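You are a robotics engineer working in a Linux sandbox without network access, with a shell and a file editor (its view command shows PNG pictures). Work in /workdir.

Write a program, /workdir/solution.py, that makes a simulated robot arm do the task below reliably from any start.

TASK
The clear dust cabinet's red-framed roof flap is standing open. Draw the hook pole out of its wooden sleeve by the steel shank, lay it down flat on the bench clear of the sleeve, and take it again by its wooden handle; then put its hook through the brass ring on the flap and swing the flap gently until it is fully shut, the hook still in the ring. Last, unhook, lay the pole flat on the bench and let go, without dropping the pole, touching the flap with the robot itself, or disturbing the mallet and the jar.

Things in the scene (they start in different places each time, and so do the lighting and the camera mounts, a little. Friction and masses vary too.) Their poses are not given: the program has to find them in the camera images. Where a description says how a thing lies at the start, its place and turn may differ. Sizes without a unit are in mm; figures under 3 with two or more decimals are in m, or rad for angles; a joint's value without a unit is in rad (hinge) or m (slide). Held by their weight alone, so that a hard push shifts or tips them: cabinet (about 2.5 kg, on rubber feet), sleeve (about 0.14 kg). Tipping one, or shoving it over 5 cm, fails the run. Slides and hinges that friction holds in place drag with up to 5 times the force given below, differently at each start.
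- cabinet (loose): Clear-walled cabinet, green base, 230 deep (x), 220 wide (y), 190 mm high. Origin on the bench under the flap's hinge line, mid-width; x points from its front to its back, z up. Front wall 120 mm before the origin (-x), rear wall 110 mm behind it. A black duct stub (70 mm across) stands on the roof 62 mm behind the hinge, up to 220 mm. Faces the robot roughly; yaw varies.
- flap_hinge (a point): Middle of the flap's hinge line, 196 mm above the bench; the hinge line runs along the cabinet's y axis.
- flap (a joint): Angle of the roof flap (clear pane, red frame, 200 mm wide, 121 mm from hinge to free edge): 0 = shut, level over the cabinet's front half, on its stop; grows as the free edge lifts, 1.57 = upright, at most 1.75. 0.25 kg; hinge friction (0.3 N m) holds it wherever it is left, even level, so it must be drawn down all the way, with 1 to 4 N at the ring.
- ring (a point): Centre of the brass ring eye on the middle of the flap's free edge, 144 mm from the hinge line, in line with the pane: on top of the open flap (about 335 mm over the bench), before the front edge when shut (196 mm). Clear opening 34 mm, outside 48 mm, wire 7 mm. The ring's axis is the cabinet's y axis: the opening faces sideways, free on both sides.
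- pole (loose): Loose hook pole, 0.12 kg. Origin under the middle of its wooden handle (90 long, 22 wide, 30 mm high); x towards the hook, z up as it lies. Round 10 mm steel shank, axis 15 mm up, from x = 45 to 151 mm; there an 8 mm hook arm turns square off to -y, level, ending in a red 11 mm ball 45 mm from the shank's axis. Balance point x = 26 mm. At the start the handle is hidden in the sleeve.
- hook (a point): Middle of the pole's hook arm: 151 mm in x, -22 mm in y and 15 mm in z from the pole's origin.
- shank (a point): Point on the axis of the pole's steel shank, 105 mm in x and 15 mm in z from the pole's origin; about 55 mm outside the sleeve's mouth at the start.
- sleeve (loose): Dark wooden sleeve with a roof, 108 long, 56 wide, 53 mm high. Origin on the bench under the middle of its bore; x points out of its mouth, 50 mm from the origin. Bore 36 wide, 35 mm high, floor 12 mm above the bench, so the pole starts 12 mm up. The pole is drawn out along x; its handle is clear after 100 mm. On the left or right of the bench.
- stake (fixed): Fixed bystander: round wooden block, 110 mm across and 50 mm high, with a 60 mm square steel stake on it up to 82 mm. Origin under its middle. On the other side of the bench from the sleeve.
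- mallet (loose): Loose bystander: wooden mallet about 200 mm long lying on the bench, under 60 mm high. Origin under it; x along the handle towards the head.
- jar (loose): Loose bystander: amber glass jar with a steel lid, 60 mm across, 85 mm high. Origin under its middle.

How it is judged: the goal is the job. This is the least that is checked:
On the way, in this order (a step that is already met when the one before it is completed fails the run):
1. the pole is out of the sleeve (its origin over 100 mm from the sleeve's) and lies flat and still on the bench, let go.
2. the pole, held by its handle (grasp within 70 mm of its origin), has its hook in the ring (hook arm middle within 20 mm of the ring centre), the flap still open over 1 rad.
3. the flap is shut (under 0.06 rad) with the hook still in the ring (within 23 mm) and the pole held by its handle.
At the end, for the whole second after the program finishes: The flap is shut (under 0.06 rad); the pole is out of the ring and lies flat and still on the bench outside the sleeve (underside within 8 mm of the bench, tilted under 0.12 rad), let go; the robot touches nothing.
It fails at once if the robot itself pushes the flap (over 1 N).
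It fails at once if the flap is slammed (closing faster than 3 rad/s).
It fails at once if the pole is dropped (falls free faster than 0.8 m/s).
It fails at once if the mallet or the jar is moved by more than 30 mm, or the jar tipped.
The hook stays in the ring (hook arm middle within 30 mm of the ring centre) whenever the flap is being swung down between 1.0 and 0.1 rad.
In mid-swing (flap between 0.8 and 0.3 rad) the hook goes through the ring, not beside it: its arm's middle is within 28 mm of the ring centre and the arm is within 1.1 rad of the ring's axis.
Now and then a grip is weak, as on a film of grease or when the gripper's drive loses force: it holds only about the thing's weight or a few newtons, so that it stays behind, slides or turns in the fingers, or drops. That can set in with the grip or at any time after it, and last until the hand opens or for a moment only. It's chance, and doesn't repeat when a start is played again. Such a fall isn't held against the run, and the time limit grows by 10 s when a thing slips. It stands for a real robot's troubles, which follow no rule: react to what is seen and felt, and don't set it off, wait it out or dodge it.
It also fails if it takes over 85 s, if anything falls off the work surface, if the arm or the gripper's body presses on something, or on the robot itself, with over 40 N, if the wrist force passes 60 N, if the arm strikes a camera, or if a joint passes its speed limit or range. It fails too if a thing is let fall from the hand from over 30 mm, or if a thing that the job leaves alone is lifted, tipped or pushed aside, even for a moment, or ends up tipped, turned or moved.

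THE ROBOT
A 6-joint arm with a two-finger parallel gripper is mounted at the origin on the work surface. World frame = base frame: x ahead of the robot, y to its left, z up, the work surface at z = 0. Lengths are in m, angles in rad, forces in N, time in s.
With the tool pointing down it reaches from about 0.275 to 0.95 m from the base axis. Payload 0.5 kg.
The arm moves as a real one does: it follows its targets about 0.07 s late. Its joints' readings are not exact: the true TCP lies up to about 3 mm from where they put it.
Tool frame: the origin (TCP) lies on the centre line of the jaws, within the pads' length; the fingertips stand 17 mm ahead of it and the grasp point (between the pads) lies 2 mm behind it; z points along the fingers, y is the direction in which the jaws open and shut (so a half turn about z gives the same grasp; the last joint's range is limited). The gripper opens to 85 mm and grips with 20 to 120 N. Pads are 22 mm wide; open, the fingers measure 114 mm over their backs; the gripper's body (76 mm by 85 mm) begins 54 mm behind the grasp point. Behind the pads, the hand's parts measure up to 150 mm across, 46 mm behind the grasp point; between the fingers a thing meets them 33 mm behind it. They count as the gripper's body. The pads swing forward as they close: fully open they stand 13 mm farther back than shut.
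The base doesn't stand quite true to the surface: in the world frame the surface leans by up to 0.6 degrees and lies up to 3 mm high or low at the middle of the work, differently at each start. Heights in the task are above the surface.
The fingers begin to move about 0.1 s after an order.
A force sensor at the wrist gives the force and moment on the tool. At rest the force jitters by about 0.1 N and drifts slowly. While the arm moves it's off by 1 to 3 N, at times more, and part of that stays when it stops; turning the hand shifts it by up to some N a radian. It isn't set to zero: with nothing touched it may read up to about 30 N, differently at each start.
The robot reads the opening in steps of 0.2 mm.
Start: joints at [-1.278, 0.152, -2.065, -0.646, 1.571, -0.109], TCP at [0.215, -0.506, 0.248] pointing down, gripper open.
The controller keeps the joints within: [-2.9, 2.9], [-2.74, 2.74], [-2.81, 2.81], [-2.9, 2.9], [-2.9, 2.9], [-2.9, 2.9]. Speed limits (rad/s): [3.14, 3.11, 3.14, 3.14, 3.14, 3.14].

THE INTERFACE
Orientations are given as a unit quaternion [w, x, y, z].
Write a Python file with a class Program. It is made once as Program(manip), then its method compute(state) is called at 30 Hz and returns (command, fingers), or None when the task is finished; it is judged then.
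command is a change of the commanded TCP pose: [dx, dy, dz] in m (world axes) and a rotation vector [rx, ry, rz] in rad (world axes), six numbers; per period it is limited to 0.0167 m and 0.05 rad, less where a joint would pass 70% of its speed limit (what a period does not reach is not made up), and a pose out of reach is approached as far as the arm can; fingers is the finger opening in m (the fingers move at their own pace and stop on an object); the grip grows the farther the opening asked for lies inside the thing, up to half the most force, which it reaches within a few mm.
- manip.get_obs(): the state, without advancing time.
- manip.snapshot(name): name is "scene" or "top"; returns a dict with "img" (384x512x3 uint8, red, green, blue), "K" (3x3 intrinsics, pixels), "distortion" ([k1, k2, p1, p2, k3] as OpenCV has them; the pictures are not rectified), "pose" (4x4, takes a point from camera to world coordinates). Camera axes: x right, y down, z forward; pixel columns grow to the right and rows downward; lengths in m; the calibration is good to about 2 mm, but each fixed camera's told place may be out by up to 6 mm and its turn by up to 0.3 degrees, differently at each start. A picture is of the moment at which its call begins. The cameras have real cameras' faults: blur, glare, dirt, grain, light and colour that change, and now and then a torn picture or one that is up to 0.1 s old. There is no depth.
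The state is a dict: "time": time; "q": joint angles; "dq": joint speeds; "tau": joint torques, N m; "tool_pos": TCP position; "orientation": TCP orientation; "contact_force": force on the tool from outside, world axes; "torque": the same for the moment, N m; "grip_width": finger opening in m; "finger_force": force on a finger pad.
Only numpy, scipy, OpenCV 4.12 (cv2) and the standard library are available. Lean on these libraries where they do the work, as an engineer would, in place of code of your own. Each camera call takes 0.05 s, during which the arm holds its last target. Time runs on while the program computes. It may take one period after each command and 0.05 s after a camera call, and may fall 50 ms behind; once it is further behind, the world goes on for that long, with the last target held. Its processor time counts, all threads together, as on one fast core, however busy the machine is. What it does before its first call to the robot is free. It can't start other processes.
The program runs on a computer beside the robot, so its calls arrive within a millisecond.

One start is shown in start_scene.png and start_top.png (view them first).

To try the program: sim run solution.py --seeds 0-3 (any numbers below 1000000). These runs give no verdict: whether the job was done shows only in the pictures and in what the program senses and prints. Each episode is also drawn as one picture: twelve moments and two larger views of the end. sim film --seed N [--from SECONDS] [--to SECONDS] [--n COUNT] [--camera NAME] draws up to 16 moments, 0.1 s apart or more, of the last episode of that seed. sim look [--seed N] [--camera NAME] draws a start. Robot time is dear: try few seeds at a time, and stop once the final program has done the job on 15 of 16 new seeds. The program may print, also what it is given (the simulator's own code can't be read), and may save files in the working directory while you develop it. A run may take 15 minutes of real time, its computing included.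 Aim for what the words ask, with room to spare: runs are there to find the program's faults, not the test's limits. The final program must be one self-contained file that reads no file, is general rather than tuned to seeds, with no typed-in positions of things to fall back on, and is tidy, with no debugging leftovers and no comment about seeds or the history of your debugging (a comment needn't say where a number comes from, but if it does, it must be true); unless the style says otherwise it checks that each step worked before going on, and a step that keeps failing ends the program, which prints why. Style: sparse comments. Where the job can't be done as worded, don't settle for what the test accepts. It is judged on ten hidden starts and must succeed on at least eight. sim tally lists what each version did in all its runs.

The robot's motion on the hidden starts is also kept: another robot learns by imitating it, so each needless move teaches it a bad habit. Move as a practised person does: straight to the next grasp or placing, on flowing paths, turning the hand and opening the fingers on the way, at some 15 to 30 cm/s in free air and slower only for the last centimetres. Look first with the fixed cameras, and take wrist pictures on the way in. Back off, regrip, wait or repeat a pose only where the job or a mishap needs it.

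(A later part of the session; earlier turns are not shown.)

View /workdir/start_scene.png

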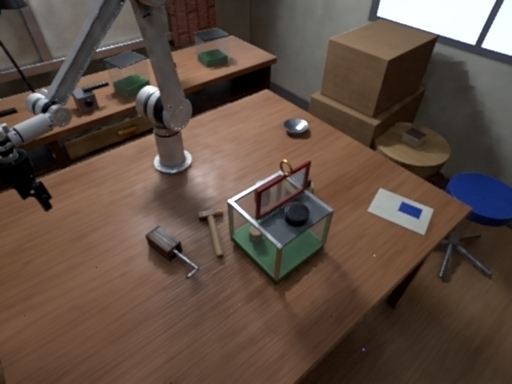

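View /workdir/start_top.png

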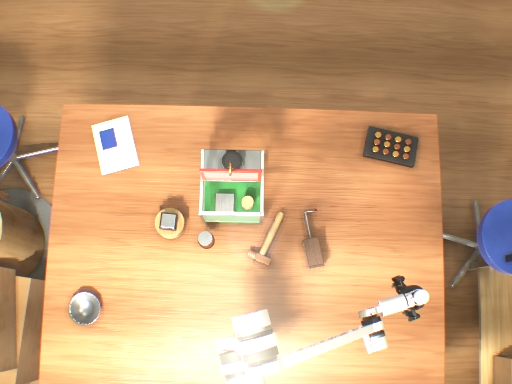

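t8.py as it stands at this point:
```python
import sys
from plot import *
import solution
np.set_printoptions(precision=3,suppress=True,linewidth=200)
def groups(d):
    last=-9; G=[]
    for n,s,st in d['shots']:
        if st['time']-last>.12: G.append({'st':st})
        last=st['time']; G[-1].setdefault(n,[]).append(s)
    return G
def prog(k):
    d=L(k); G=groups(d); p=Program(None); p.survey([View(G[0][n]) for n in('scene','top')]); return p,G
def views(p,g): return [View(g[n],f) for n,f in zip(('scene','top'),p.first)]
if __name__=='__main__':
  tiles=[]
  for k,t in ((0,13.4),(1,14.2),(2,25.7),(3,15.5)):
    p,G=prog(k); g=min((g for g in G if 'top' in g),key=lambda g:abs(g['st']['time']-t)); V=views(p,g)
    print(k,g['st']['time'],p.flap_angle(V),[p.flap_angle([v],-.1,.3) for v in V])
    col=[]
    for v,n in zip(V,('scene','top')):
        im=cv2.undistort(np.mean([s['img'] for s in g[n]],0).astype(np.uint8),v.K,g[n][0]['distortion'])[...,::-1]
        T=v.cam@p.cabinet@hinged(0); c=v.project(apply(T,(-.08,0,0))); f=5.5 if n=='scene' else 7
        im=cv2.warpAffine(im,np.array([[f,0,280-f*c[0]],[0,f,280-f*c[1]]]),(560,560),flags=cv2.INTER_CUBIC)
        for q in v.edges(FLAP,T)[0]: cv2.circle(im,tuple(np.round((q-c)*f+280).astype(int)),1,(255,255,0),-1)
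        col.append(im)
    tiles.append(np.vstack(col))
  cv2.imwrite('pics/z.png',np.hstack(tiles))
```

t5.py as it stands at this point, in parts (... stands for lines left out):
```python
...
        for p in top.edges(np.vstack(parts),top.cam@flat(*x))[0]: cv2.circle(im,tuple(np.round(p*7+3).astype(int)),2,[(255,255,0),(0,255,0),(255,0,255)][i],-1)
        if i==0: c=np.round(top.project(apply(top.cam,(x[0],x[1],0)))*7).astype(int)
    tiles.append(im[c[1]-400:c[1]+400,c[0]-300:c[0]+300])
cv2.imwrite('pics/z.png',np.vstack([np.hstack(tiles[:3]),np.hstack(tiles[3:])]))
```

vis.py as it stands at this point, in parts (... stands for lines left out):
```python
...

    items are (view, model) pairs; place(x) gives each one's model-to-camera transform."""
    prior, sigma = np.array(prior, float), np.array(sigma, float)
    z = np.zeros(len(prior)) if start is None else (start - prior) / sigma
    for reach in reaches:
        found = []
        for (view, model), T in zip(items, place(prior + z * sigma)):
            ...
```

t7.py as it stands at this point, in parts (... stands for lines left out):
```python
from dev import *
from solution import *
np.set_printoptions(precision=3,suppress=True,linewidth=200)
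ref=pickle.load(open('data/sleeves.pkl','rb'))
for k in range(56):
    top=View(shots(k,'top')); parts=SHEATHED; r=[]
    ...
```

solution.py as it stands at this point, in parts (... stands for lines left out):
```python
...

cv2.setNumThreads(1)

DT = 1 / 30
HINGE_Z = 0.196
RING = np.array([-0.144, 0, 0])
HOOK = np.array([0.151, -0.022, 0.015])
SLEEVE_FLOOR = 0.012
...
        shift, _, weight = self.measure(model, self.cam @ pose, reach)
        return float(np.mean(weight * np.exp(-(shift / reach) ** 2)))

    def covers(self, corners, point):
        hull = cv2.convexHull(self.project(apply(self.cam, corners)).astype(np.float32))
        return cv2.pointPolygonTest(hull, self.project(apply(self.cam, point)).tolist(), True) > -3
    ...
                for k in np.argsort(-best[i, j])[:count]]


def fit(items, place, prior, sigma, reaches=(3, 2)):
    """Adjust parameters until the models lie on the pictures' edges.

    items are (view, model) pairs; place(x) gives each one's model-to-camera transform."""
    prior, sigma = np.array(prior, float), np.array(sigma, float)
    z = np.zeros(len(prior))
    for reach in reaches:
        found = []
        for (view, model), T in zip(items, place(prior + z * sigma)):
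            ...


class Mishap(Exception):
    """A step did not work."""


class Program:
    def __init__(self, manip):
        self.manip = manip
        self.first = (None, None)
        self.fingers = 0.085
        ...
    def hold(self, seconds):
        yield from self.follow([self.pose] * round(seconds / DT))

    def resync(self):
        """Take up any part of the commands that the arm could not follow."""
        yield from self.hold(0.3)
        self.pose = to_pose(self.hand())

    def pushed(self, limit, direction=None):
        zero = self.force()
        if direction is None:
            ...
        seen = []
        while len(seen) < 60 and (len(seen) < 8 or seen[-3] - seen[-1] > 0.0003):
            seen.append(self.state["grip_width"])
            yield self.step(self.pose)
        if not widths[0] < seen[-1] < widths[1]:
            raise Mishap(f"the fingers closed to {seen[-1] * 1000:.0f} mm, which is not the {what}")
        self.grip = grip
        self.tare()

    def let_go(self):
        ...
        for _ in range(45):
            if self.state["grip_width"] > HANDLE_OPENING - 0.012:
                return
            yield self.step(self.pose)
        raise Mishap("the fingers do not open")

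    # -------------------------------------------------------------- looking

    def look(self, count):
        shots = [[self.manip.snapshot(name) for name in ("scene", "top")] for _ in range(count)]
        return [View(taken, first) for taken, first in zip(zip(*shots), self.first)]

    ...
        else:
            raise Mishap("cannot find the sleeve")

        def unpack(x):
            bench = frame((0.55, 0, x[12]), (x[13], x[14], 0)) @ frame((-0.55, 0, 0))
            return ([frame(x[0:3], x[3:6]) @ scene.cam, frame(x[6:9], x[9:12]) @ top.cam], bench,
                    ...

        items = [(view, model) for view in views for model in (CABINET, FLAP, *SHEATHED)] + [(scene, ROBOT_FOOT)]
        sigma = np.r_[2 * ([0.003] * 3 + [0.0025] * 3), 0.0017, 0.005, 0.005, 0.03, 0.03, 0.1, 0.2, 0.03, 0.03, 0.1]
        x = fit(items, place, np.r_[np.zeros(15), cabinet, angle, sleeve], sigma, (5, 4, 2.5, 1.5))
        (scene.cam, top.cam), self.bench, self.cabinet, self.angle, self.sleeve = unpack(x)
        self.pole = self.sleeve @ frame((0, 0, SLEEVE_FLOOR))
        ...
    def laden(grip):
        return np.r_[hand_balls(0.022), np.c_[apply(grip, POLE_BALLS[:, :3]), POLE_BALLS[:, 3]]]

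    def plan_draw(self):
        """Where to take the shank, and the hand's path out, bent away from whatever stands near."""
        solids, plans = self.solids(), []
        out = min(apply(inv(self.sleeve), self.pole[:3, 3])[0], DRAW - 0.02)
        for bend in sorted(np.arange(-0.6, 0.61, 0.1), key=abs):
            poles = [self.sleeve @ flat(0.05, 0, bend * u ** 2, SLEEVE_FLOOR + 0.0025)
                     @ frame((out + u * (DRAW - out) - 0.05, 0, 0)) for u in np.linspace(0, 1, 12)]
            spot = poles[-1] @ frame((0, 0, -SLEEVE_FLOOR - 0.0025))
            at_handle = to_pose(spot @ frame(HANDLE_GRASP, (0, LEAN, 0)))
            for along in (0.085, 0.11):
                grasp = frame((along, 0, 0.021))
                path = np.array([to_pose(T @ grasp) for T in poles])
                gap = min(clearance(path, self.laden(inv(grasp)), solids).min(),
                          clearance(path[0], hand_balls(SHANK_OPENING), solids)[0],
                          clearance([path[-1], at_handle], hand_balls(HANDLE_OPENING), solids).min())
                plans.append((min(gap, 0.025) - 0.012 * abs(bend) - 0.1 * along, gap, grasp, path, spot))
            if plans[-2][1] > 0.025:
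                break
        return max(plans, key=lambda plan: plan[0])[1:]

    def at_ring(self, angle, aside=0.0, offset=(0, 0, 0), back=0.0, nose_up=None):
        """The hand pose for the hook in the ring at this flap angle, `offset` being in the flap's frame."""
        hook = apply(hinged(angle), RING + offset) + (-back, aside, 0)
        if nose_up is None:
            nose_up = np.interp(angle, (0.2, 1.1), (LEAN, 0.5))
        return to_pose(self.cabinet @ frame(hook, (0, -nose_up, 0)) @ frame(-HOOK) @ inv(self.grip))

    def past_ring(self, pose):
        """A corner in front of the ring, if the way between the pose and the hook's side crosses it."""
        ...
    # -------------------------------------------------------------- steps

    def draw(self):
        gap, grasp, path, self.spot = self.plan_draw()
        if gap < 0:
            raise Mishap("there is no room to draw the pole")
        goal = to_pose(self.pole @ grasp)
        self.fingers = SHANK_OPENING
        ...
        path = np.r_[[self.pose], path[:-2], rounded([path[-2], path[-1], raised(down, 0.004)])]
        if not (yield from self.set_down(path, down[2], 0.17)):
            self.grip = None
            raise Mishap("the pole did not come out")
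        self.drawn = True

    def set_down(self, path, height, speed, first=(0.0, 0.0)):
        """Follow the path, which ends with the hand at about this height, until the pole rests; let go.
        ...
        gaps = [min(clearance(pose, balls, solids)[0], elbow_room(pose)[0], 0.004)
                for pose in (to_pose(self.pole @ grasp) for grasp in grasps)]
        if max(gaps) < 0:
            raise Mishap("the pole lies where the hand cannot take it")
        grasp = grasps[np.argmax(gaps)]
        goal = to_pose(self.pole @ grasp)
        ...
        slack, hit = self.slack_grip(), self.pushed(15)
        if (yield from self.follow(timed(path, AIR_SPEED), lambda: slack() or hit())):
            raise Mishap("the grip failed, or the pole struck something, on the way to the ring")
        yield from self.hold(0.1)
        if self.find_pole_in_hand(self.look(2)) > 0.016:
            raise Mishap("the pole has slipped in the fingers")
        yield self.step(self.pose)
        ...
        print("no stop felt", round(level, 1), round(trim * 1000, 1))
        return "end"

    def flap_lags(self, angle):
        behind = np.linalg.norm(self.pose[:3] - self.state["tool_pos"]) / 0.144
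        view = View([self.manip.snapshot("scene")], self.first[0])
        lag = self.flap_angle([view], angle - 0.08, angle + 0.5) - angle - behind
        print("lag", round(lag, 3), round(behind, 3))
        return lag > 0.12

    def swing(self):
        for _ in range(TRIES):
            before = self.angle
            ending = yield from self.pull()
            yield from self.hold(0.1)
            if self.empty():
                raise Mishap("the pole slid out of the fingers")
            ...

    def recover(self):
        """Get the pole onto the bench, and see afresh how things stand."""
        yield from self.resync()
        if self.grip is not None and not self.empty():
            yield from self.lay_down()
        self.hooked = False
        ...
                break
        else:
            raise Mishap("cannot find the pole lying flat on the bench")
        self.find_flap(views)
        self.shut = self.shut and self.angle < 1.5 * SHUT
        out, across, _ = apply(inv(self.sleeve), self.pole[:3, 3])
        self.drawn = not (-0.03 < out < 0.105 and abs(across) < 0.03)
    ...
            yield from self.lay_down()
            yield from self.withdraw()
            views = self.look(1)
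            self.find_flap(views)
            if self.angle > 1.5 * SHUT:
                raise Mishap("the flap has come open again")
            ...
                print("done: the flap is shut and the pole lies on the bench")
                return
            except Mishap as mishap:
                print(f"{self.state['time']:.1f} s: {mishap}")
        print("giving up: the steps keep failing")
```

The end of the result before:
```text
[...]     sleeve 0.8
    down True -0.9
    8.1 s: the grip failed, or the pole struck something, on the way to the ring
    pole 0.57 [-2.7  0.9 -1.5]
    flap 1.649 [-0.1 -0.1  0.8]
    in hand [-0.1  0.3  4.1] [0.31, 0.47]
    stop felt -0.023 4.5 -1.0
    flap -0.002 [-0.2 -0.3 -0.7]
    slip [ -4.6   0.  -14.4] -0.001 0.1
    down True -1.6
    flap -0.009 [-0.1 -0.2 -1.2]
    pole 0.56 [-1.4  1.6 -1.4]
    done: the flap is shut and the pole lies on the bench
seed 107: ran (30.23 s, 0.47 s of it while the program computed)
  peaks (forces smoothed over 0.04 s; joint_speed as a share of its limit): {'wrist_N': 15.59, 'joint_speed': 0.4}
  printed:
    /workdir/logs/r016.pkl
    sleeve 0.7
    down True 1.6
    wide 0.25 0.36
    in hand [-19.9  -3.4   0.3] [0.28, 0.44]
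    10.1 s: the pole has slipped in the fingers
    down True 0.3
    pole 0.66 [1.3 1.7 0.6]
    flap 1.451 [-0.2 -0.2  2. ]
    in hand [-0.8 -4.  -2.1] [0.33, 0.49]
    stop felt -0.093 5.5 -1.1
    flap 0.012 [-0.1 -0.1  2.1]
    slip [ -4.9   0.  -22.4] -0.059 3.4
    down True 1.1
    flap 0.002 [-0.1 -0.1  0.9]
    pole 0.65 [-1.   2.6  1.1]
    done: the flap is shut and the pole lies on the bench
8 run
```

```bash
cd /workdir; python3 plot.py 12 0 10; cp pics/p.png pics/p2.png; python3 plot.py 15 5 16;  cat > t10.py <<'E'
from t8 import *
tiles=[]
for k in (11,12,10,14,16):
    p,G=prog(k); g=G[0]; col=[]
    print(k,[np.round(1000*(v.cam@g[n][0]['pose'])[:3,3],1) for v,n in zip(p.first,('scene','top'))], p.bench[2])
    for v,n in zip(p.first,('scene','top')):
        im=cv2.undistort(np.mean([s['img'] for s in g[n]],0).astype(np.uint8),v.K,g[n][0]['distortion'])[...,::-1]
        c=v.project(apply(v.cam,(p.sleeve[:3,3]+p.cabinet[:3,3]*(.8 if n=='scene' else 1))/2+(0,0,.1))); f=2 if n=='scene' else 3.2
        im=cv2.warpAffine(im,np.array([[f,0,280-f*c[0]],[0,f,280-f*c[1]]]),(560,560),flags=cv2.INTER_CUBIC)
        for m,T in ((FLAP,p.cabinet@hinged(p.angle)),(CABINET,p.cabinet),(np.vstack(SHEATHED),p.sleeve),(ROBOT_FOOT,np.eye(4))):
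          for q in v.edges(m,v.cam@T)[0]: im[tuple(np.round((q-c)*f+280).astype(int).clip(0,559)[::-1])]=(255,255,0)
          print('   ',n,'%.2f'%v.score(m,T),end='')
        print()
        col.append(im)
    tiles.append(np.vstack(col))
cv2.imwrite('pics/z.png',np.hstack(tiles[:4]))
E
python3 t10.py
```

View /workdir/pics/z.png

View /workdir/pics/p2.png

View /workdir/pics/p.png

```text
sleeve 0.81
11 [array([-2.4, -1.3,  2. ]), array([-1.4, -2.6, -1.6])] [-0.001  0.004  1.     0.   ]
    scene 0.34    scene 0.50    scene 0.55    scene 0.86
    top 0.66    top 0.68    top 0.77    top 0.15
sleeve 0.77
12 [array([-2.2,  2.8,  2.3]), array([ 1.6, -0.6,  0.1])] [-0.     0.004  1.    -0.001]
    scene 0.22    scene 0.23    scene 0.13    scene 0.64
    top 0.77    top 0.70    top 0.76    top 0.18
sleeve 0.66
10 [array([ 2.4, -0.7, -0.9]), array([2.3, 1.3, 1.4])] [-0.002 -0.004  1.     0.001]
    scene 0.34    scene 0.36    scene 0.48    scene 0.67
    top 0.66    top 0.70    top 0.68    top 0.17
sleeve 0.61
14 [array([-2.6, -1.8, -0.7]), array([-1.6,  0.7,  1.4])] [-0.001 -0.     1.    -0.001]
    scene 0.03    scene 0.21    scene 0.28    scene 0.76
    top 0.51    top 0.65    top 0.60    top 0.15
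sleeve 0.7
16 [array([ 0.8,  3.4, -0.7]), array([1.8, 0.1, 2.2])] [-0.003 -0.002  1.     0.001]
    scene 0.35    scene 0.44    scene 0.19    scene 0.83
    top 0.63    top 0.72    top 0.71    top 0.16
```

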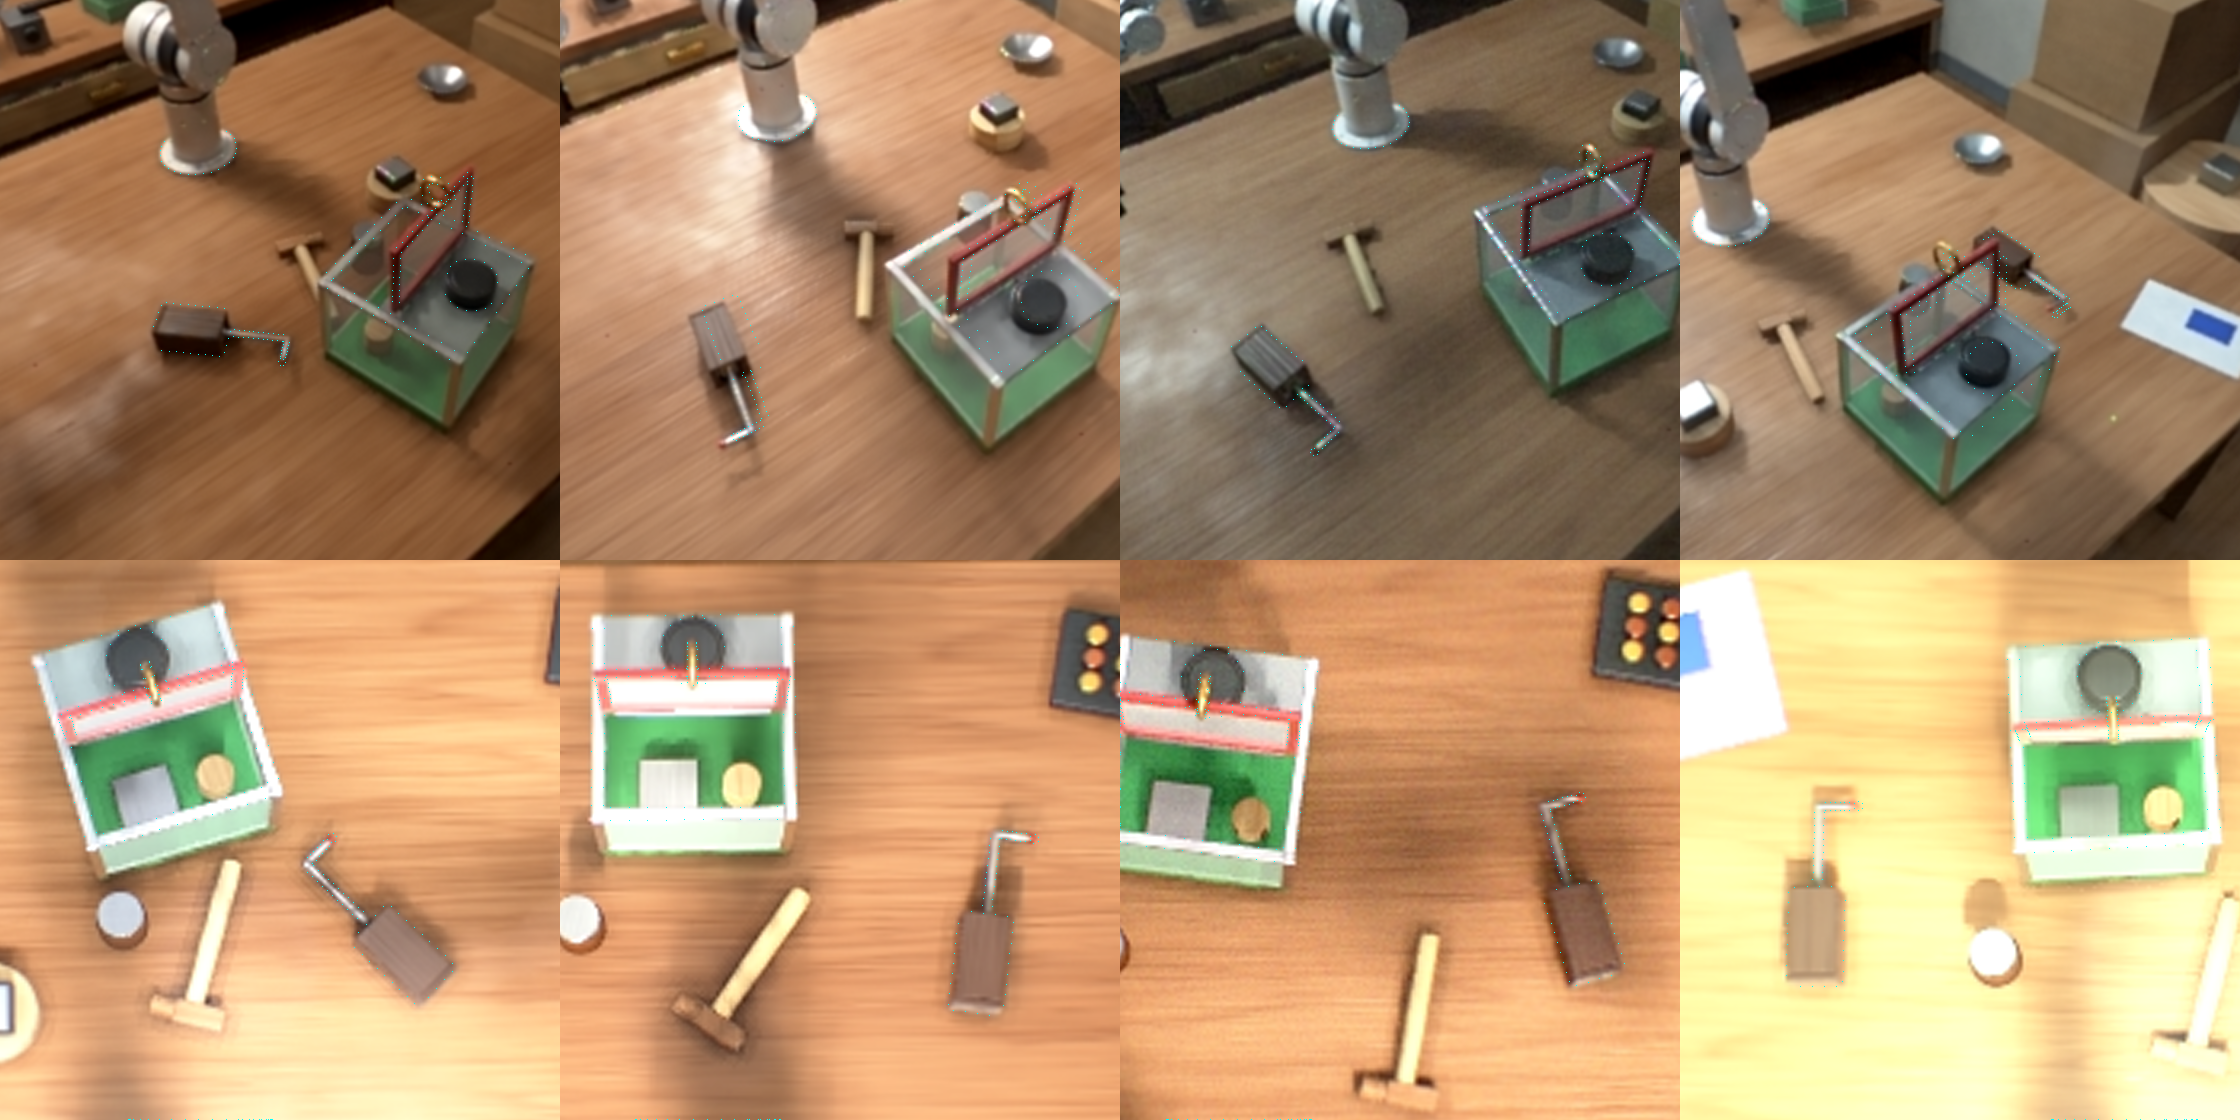

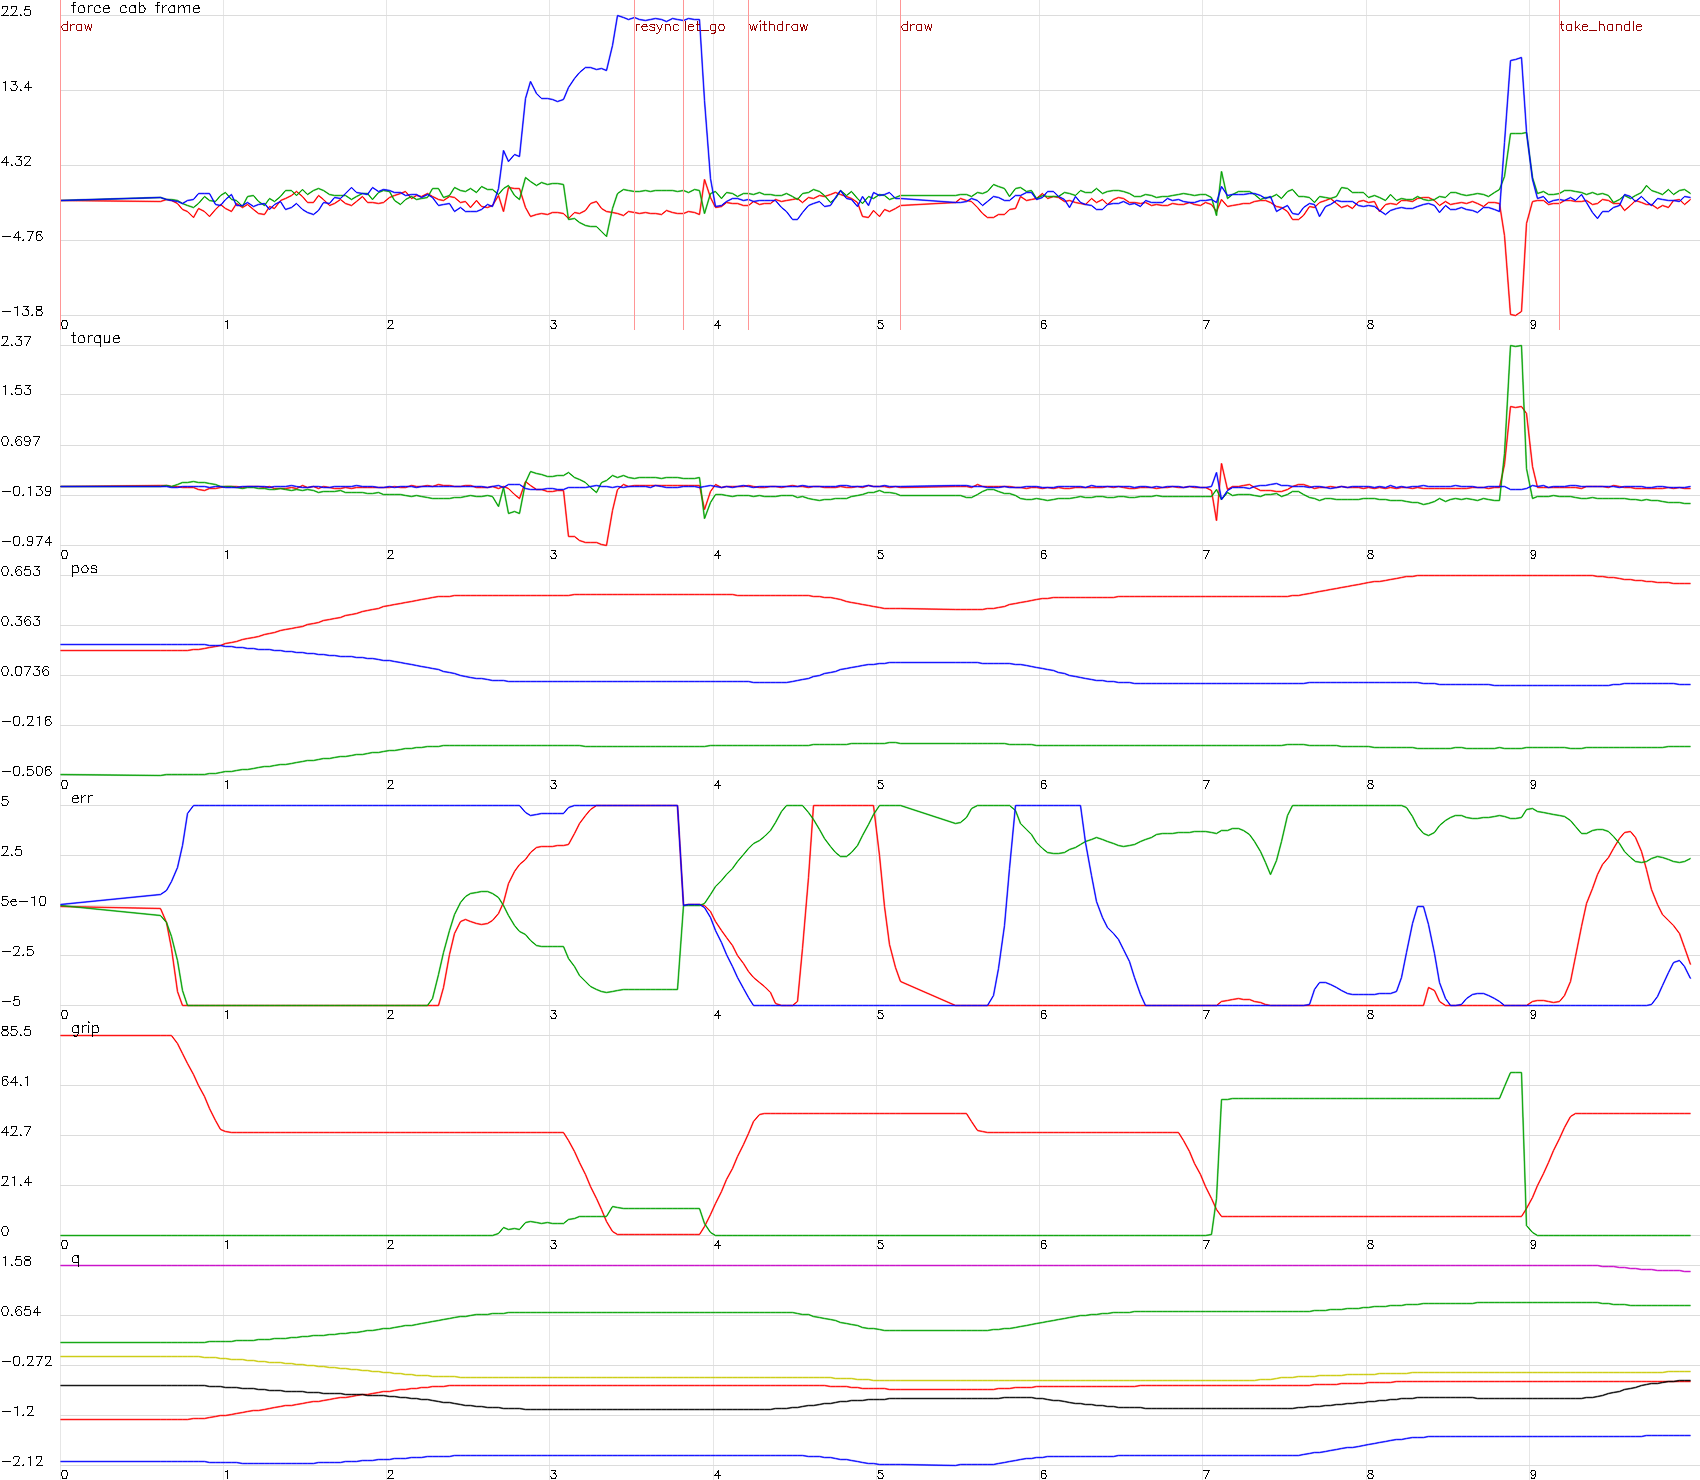

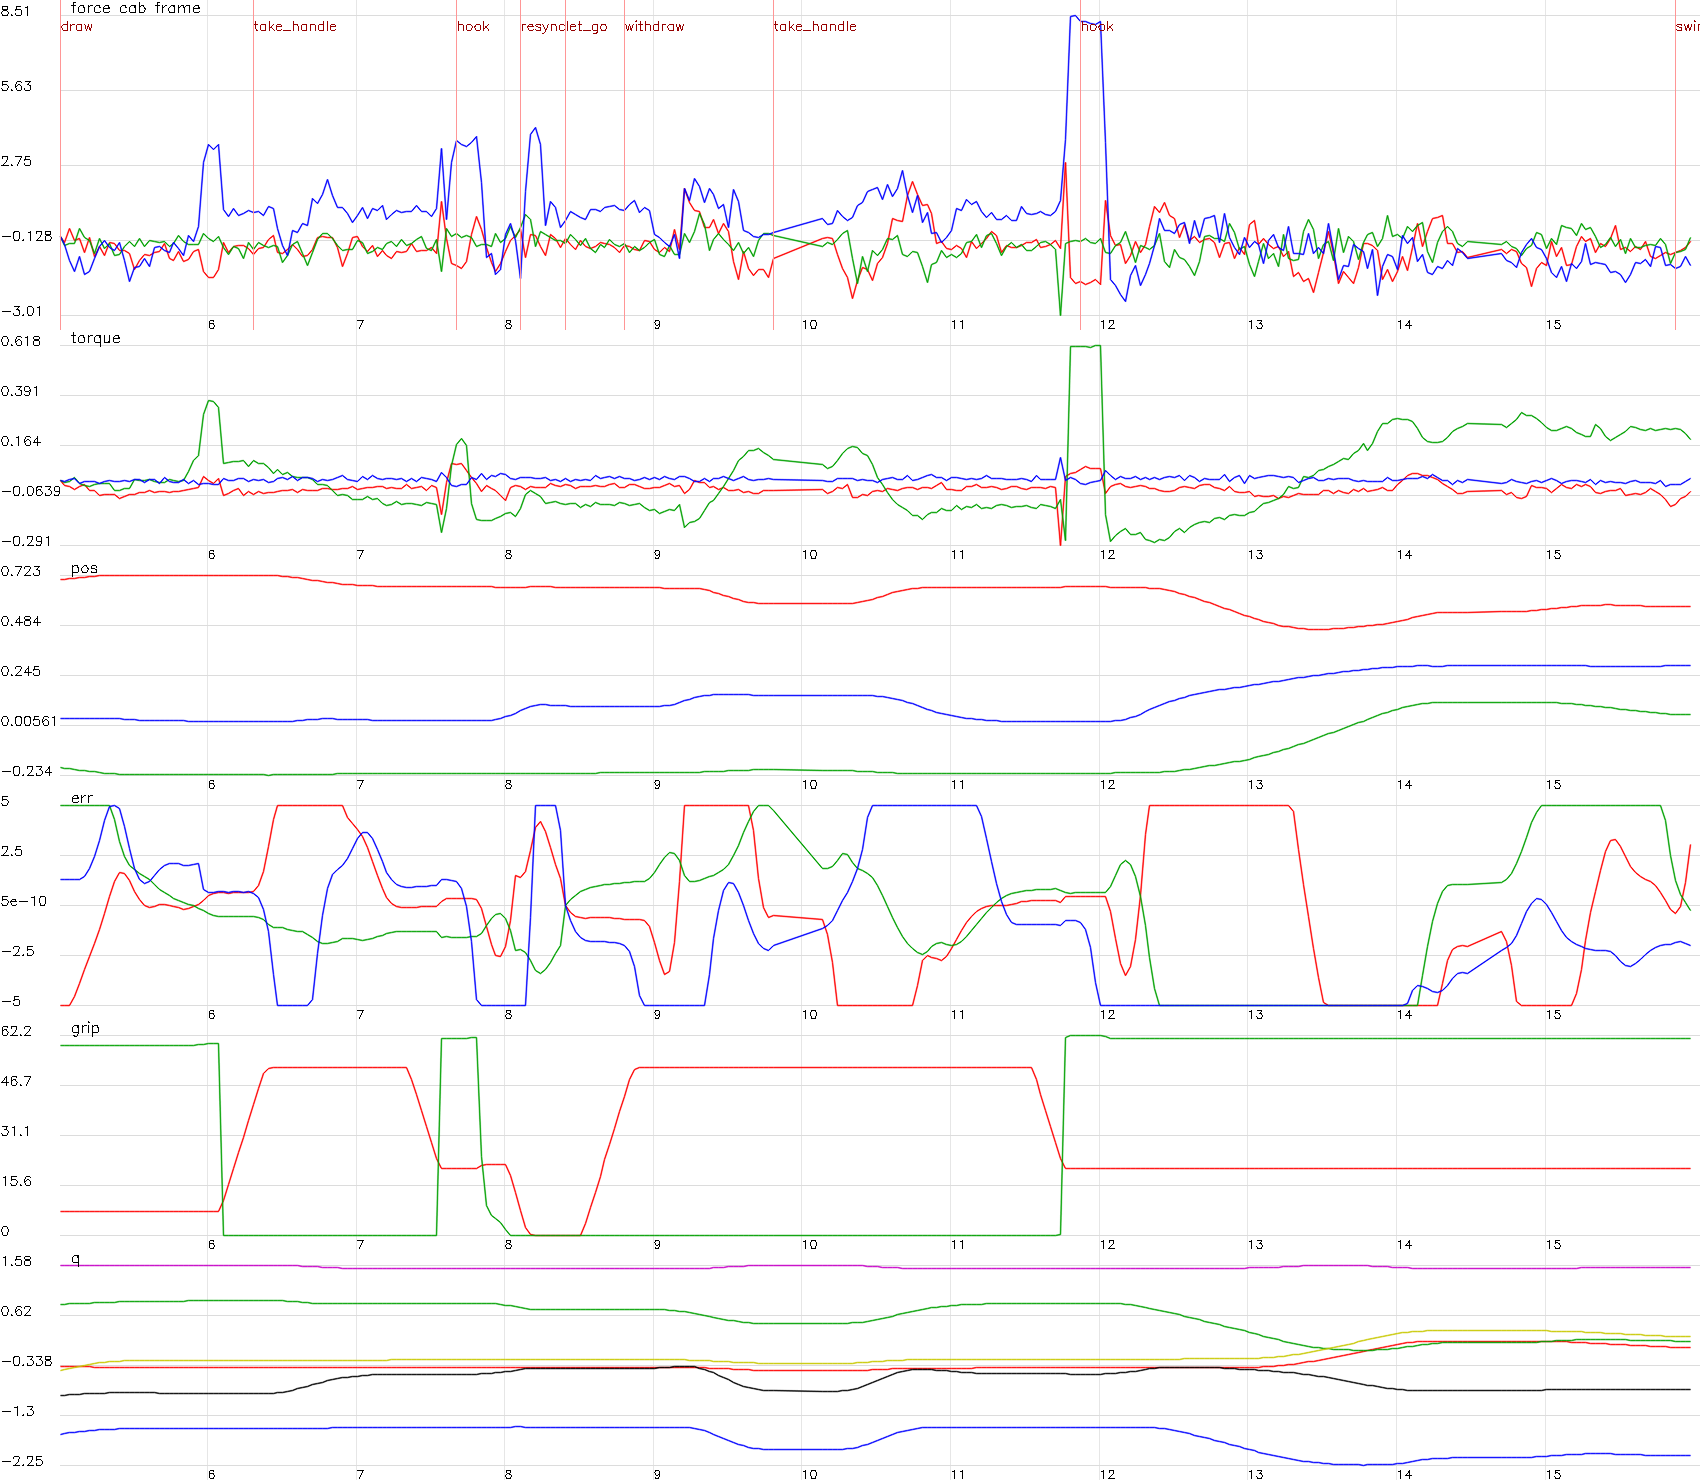

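```bash
cd /workdir; python3 - <<'E'
s=open('solution.py').read()
def rep(a,b):
    global s
    assert s.count(a)==1,(a,s.count(a)); s=s.replace(a,b)
def between(a,b,new):
    global s
    i=s.index(a); j=s.index(b,i); s=s[:i]+new+s[j:]
rep("def fit(items, place, prior, sigma, reaches=(3, 2)):","def fit(items, place, prior, sigma, reaches, start=None):")
rep("    z = np.zeros(len(prior))\n","    z = np.zeros(len(prior)) if start is None else (start - prior) / sigma\n")
rep('''    def covers(self''','''    def offset(self, placed):
        """The shift in pixels that best lays the (model, pose) pairs on the picture."""
        shifts = np.mgrid[-12:13, -12:13].reshape(2, -1).T
        total = 0
        for model, pose in placed:
            u, n = self.edges(model, self.cam @ pose)
            i, mix = np.arange(len(u)), model[:, 6].astype(int)
            inside, outside = (self.sample((u + side * n)[:, None] + shifts)[i, :, mix] for side in (-1, 1))
            total += np.tanh((inside - outside) / (4 * np.median(np.abs(inside - outside)) + 0.01)).sum(0)
        return shifts[np.argmax(total)]

    def covers(self''')
rep('''        def unpack(x):''','''        def aim(shift):
            return np.array([-shift[1], shift[0], 0]) / scene.K[0, 0]

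        # The robot's foot shows how the scene camera is off, and the cabinet then how the top one is.
        scene_turn = aim(scene.offset([(ROBOT_FOOT, np.eye(4))]))
        hinge = apply(flat(*cabinet), (0, 0, HINGE_Z))
        turn = aim(scene.offset([(CABINET, flat(*cabinet)), (FLAP, flat(*cabinet) @ hinged(angle))])) - scene_turn
        eye, ray = inv(scene.cam)[:3, 3], rot(turn) @ apply(scene.cam, hinge) @ scene.cam[:3, :3]
        moved = eye + ray * (HINGE_Z - eye[2]) / ray[2] - hinge
        was, now = apply(top.cam, [hinge, hinge + moved])
        top_turn = np.cross(now, was) / (was @ was)

        def unpack(x):''')
rep('''        x = fit(items, place, np.r_[np.zeros(15), cabinet, angle, sleeve], sigma, (5, 4, 2.5, 1.5))''','''        start = np.r_[0, 0, 0, scene_turn, 0, 0, 0, top_turn, 0, 0, 0, cabinet + moved, angle, sleeve + moved]
        x = fit(items, place, np.r_[np.zeros(15), start[15:]], sigma, (4, 3, 2.5, 1.5), start)''')
between("    def plan_draw","    def at_ring",'''    def plan_draw(self):
        """Where to take the shank, and the hand's way out, bent away from whatever stands near.

        Only if no bend within the bore's play will do is the sleeve swivelled on its spot first."""
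        solids, plans = self.solids(), []
        out = min(apply(inv(self.sleeve), self.pole[:3, 3])[0], DRAW - 0.02)
        for swivel, bend in itertools.product((0, 0.15, -0.15, 0.3, -0.3, 0.45, -0.45, 0.6, -0.6),
                                              (0, 0.15, -0.15, 0.3, -0.3, 0.45, -0.45, 0.6, -0.6)):
            poles = [self.sleeve @ flat(0, 0, turn) @ flat(0.05, 0, bend * u ** 2, SLEEVE_FLOOR + 0.0025)
                     @ frame((out + u * (DRAW - out) - 0.05, 0, 0))
                     for turn, u in [(0, 0)] + [(swivel, u) for u in np.linspace(0, 1, 12)]]
            spot = poles[-1] @ frame((0, 0, -SLEEVE_FLOOR - 0.0025))
            at_handle = to_pose(spot @ frame(HANDLE_GRASP, (0, LEAN, 0)))
            for along in (0.085, 0.11):
                grasp = frame((along, 0, 0.021))
                path = np.array([to_pose(T @ grasp) for T in poles])
                gap = min(clearance(path, self.laden(inv(grasp)), solids).min(),
                          clearance(path[0], hand_balls(SHANK_OPENING), solids)[0],
                          clearance([path[-1], at_handle], hand_balls(HANDLE_OPENING), solids).min())
                worth = min(gap, 0.025) - 0.012 * abs(bend) - 0.02 * abs(swivel) - 0.1 * along
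                plans.append((worth, gap, grasp, path, spot, swivel))
            best = max(plans, key=lambda plan: plan[0])
            if best[1] > 0.025 or (bend == -0.6 and best[1] > 0.008):
                break
        return best[1:]

''')
rep('''        gap, grasp, path, self.spot = self.plan_draw()
        if gap < 0:
            raise Mishap("there is no room to draw the pole")''','''        gap, grasp, path, self.spot, swivel = self.plan_draw()
        print("draw", round(gap, 3), swivel, round(path[-1, 3] - path[0, 3], 2))
        if gap < -0.004:
            raise Impasse("there is no room to draw the pole")''')
rep('''            raise Mishap("the pole did not come out")
''','''            raise Mishap("the pole did not come out")
        self.sleeve = self.sleeve @ flat(0, 0, swivel - np.clip(swivel, -0.15, 0.15))
''')
rep('''    """A step did not work."""
''','''    """A step did not work."""


class Impasse(Exception):
    """Trying again would not help."""
''')
rep('raise Mishap("the pole lies where','raise Impasse("the pole lies where')
rep('''{mishap}")
''','''{mishap}")
            except Impasse as impasse:
                print(f"giving up: {impasse}")
                return
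''')
between("    def resync","    def pushed",'')
rep("        yield from self.resync()\n","        yield from self.hold(0.1)\n")
rep('''        self.find_flap(views)
        self.shut = self.shut and''','''        yield self.step(self.pose)
        if np.linalg.norm(self.pose[:3] - self.state["tool_pos"]) > 0.005:
            self.pose = to_pose(self.hand())
        self.find_flap(views)
        self.shut = self.shut and''')
between("    def flap_lags","    def swing",'''    def flap_lags(self, angle):
        """One picture on the move, from the camera that best sees the flap turn."""
        def travel(view):
            return np.ptp(view.project(np.array([apply(view.cam @ self.cabinet @ hinged(a), RING) for a in (angle, angle + 0.2)])), axis=0)

        name, first = max(zip(CAMERAS, self.first), key=lambda camera: np.hypot(*travel(camera[1])))
        behind = np.linalg.norm(self.pose[:3] - self.state["tool_pos"]) / 0.144
        lag = self.flap_angle([View([self.manip.snapshot(name)], first)], angle - 0.04, angle + 0.5) - angle - behind
        print("lag", name, round(lag, 3), round(behind, 3))
        return lag > 0.12

''')
rep('for name in ("scene", "top")]','for name in CAMERAS]')
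rep("DT = 1 / 30\n",'DT = 1 / 30\nCAMERAS = ("scene", "top")\n')
open('solution.py','w').write(s)
E
cat > t11.py <<'E'
from t8 import *
import io,contextlib,solution,dev,time,glob
def quiet(f,*a):
    with contextlib.redirect_stdout(io.StringIO()): return f(*a)
def scores(p): return np.array([v.score(m,T) for v in p.first for m,T in ((FLAP,p.cabinet@hinged(p.angle)),(CABINET,p.cabinet),(np.vstack(SHEATHED),p.sleeve))]+[p.first[0].score(ROBOT_FOOT,np.eye(4))])
if __name__=='__main__':
  for k in range(56):
    p=Program(None)
    try: quiet(p.survey,[View(dev.shots(k,n)) for n in('scene','top')])
    except Mishap: continue
    t=time.time();gap,g,path,spot,sw=p.plan_draw()
    print(k,scores(p).round(2),'%.3f %.2f %.2f t%.2f'%(gap,sw,path[-1,3]-path[0,3],time.time()-t),np.round(1000*(p.sleeve[:2,3]-pickle.load(open('data/sleeves.pkl','rb'))[k][:2]),1))
  for k in range(1,17):
    d=L(k);G=groups(d);p=Program(None)
    try: quiet(p.survey,[View(G[0][n][-(2 if k==7 else 3):]) for n in('scene','top')])
    except Mishap: continue
    print('log',k,scores(p).round(2),end=' ')
    if k==11: gap,g,path,spot,sw=p.plan_draw(); print(gap,sw,path[-1,3]-path[0,3]); continue
    V=views(p,G[-1]); p.pole=d['vars']['spot']; quiet(p.find_pole,V); print('pole',np.round(1000*(inv(d['vars']['spot'])@p.pole)[:3,3],1),'shut %.3f'%p.flap_angle(V))
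E
export OMP_NUM_THREADS=1 OPENBLAS_NUM_THREADS=1; python3 t11.py
```

```text
0 [0.26 0.5  0.09 0.77 0.64 0.7  0.75] 0.028 0.00 0.30 t0.03 [-6.4  2.6]
1 [0.44 0.5  0.45 0.43 0.69 0.76 0.77] 0.136 0.00 0.00 t0.01 [  3.4 -11.9]
2 [0.49 0.34 0.34 0.52 0.62 0.74 0.63] 0.204 0.00 0.00 t0.01 [1.2 6.5]
3 [0.48 0.54 0.21 0.72 0.52 0.82 0.81] 0.015 0.15 0.30 t0.10 [1.1 2.3]
4 [0.5  0.47 0.12 0.59 0.59 0.78 0.74] 0.034 0.00 0.00 t0.01 [-3.3  8.1]
5 [0.48 0.3  0.41 0.51 0.62 0.66 0.83] 0.043 0.00 0.00 t0.01 [-10.7  -0.3]
6 [0.27 0.51 0.43 0.61 0.56 0.68 0.82] 0.101 0.00 -0.00 t0.01 [-0.4  2.8]
7 [0.47 0.51 0.53 0.48 0.64 0.74 0.78] 0.164 0.00 0.00 t0.01 [-3.7  1.1]
8 [0.49 0.39 0.27 0.74 0.71 0.73 0.81] 0.076 0.00 -0.00 t0.01 [-2.8  2.4]
9 [0.45 0.51 0.5  0.57 0.47 0.51 0.67] 0.055 0.00 -0.00 t0.01 [-8.6 -2.9]
11 [0.45 0.53 0.46 0.54 0.57 0.8  0.8 ] 0.077 0.00 0.00 t0.01 [-5.6 -1.4]
12 [0.42 0.4  0.35 0.6  0.58 0.67 0.69] 0.043 0.00 0.00 t0.01 [-1.4 -0.6]
13 [0.43 0.32 0.09 0.56 0.68 0.6  0.7 ] 0.056 0.00 -0.00 t0.01 [-4.9 -2.6]
14 [0.24 0.52 0.49 0.53 0.65 0.75 0.77] 0.030 0.00 0.00 t0.01 [-1.8 -1. ]
15 [0.4  0.6  0.34 0.53 0.61 0.76 0.78] 0.053 0.00 -0.00 t0.01 [ 2.5 -3.5]
16 [0.21 0.61 0.44 0.58 0.65 0.62 0.68] 0.090 0.00 -0.00 t0.01 [-0.1 10.4]
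17 [0.4  0.54 0.51 0.78 0.5  0.63 0.8 ] 0.027 0.00 -0.30 t0.04 [-4.7 -4.5]
18 [0.61 0.49 0.49 0.53 0.61 0.78 0.82] 0.167 0.00 0.00 t0.01 [-6.4 -6.9]
19 [0.4  0.48 0.49 0.56 0.58 0.76 0.85] 0.013 0.00 -0.60 t0.06 [ 6.8 -5.7]
20 [0.4  0.37 0.46 0.63 0.69 0.68 0.88] 0.110 0.00 -0.00 t0.01 [-2.6  0.9]
21 [0.39 0.45 0.12 0.56 0.67 0.77 0.66] 0.020 0.00 0.00 t0.06 [-9.7 -4.6]
22 [0.38 0.5  0.44 0.69 0.71 0.74 0.77] 0.004 0.00 -0.15 t0.47 [-5.3  7.8]
23 [0.52 0.45 0.51 0.52 0.54 0.74 0.79] 0.103 0.00 0.00 t0.01 [-3.8  5.3]
24 [0.52 0.44 0.3  0.6  0.72 0.82 0.83] 0.011 0.00 0.15 t0.05 [ 1.5 -4.9]
25 [0.33 0.51 0.42 0.39 0.63 0.63 0.65] 0.170 0.00 0.00 t0.01 [8.  4.8]
26 [0.48 0.4  0.48 0.72 0.64 0.72 0.79] 0.103 0.00 0.00 t0.01 [-7.3  6.4]
27 [0.38 0.45 0.42 0.73 0.57 0.84 0.71] 0.128 0.00 -0.00 t0.01 [ 9.1 -0.5]
28 [0.46 0.5  0.3  0.72 0.64 0.74 0.8 ] 0.029 0.00 -0.00 t0.01 [5.2 4.9]
29 [0.41 0.46 0.39 0.52 0.74 0.72 0.69] 0.075 0.00 0.00 t0.01 [3.3 3.5]
30 [0.38 0.29 0.23 0.55 0.62 0.74 0.77] 0.029 0.00 0.15 t0.01 [-2.9 -5.1]
31 [0.32 0.47 0.51 0.56 0.56 0.64 0.82] 0.076 0.00 0.00 t0.01 [-12.3  -0.8]
32 [0.48 0.46 0.3  0.56 0.71 0.72 0.8 ] 0.100 0.00 -0.00 t0.01 [-1.  -7.5]
33 [0.44 0.43 0.12 0.59 0.75 0.77 0.69] 0.042 0.00 0.00 t0.01 [1.  1.2]
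34 [0.39 0.45 0.4  0.57 0.81 0.74 0.82] 0.081 0.00 0.00 t0.01 [2.  6.3]
35 [0.47 0.55 0.48 0.5  0.52 0.72 0.64] 0.094 0.00 -0.00 t0.01 [-1.4 -4.3]
36 [0.43 0.43 0.47 0.65 0.65 0.75 0.75] 0.028 0.00 -0.00 t0.01 [-0.   5.6]
37 [0.48 0.47 0.34 0.56 0.52 0.7  0.79] 0.029 0.00 0.00 t0.01 [ 0.3 -0.2]
38 [0.2  0.53 0.45 0.61 0.53 0.73 0.71] 0.147 0.00 0.00 t0.01 [-8.3 -5.4]
39 [0.32 0.49 0.45 0.61 0.63 0.74 0.79] 0.076 0.00 -0.00 t0.01 [-3.6  5.3]
40 [0.38 0.51 0.52 0.64 0.72 0.76 0.77] 0.023 0.00 -0.60 t0.05 [ 0.5 -7.5]
41 [0.35 0.33 0.45 0.51 0.49 0.78 0.75] 0.095 0.00 -0.00 t0.01 [11.   5.4]
42 [0.35 0.52 0.45 0.7  0.56 0.73 0.74] 0.223 0.00 0.00 t0.01 [-1.8  5.6]
43 [0.42 0.54 0.49 0.65 0.76 0.81 0.68] 0.087 0.00 -0.00 t0.01 [1.6 0.7]
44 [0.19 0.51 0.43 0.55 0.53 0.73 0.75] 0.126 0.00 -0.00 t0.01 [-4.6  5.2]
45 [0.38 0.41 0.35 0.59 0.71 0.74 0.83] 0.081 0.00 0.00 t0.01 [-11.1   8.2]
46 [0.4  0.47 0.38 0.71 0.78 0.73 0.72] 0.108 0.00 -0.00 t0.01 [-2.3  3. ]
47 [0.45 0.36 0.51 0.57 0.5  0.72 0.73] 0.129 0.00 0.00 t0.01 [-7.9 -8.1]
48 [0.45 0.27 0.25 0.6  0.77 0.76 0.69] 0.208 0.00 -0.00 t0.01 [-2.7  8.5]
49 [0.44 0.51 0.34 0.61 0.73 0.79 0.61] 0.077 0.00 0.00 t0.01 [-1.1  3.1]
50 [0.57 0.47 0.5  0.58 0.75 0.79 0.83] 0.114 0.00 -0.00 t0.01 [6.7 6.7]
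51 [0.32 0.42 0.37 0.66 0.76 0.7  0.87] 0.075 0.00 0.00 t0.01 [-3.4 -7.5]
52 [0.44 0.42 0.32 0.63 0.76 0.78 0.73] 0.072 0.00 -0.00 t0.01 [-1.7  9.6]
53 [0.39 0.49 0.28 0.65 0.7  0.76 0.67] 0.225 0.00 0.00 t0.01 [-1.3 12.6]
54 [0.42 0.38 0.4  0.65 0.48 0.63 0.75] 0.105 0.00 0.00 t0.01 [-3.9  1.6]
55 [0.49 0.43 0.19 0.47 0.58 0.74 0.74] 0.014 0.00 0.45 t0.04 [11.2  6.6]
log 1 [0.5  0.47 0.12 0.59 0.59 0.78 0.74] pole [ 3.5 -6.4 -1. ] shut 0.007
log 2 [0.42 0.4  0.35 0.6  0.58 0.67 0.69] pole [ -63.2 -244.2   -0.4] shut 0.523
log 3 [0.33 0.51 0.42 0.39 0.63 0.63 0.65] pole [ 1.7 -1.7 -0.5] shut -0.005
log 4 [0.43 0.32 0.09 0.56 0.68 0.6  0.7 ] pole [-1.1 -3.3  2.9] shut 0.004
log 5 [0.42 0.4  0.35 0.6  0.58 0.67 0.69] pole [1.4 2.  0.4] shut 0.013
log 6 [0.45 0.53 0.46 0.54 0.57 0.8  0.8 ] pole [-0.3 -1.   0.5] shut -0.022
log 8 [0.24 0.52 0.49 0.53 0.65 0.75 0.77] pole [ 0.5 -2.  -0.4] shut -0.044
log 9 [0.47 0.32 0.42 0.49 0.69 0.76 0.81] pole [-1.9 -2.   0.2] shut 0.028
log 10 [0.38 0.35 0.47 0.65 0.7  0.68 0.67] pole [-1.   1.6 -0.9] shut 0.017
log 11 [0.35 0.5  0.56 0.66 0.68 0.77 0.86] 0.02298397783782539 -0.3 -0.8999902697728306
log 12 [0.34 0.48 0.48 0.77 0.71 0.76 0.64] pole [-5.9 -2.1 -0. ] shut 0.007
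log 13 [0.47 0.41 0.37 0.52 0.75 0.73 0.72] pole [-1.9  1.8 -0.5] shut -0.007
log 14 [0.49 0.39 0.35 0.52 0.65 0.6  0.75] pole [-11.7  -0.5   0.9] shut 0.018
log 15 [0.47 0.49 0.53 0.67 0.71 0.75 0.77] pole [-1.7  1.4 -1.4] shut -0.011
log 16 [0.36 0.43 0.2  0.64 0.72 0.71 0.84] pole [-0.8  3.2  0.9] shut 0.017
```

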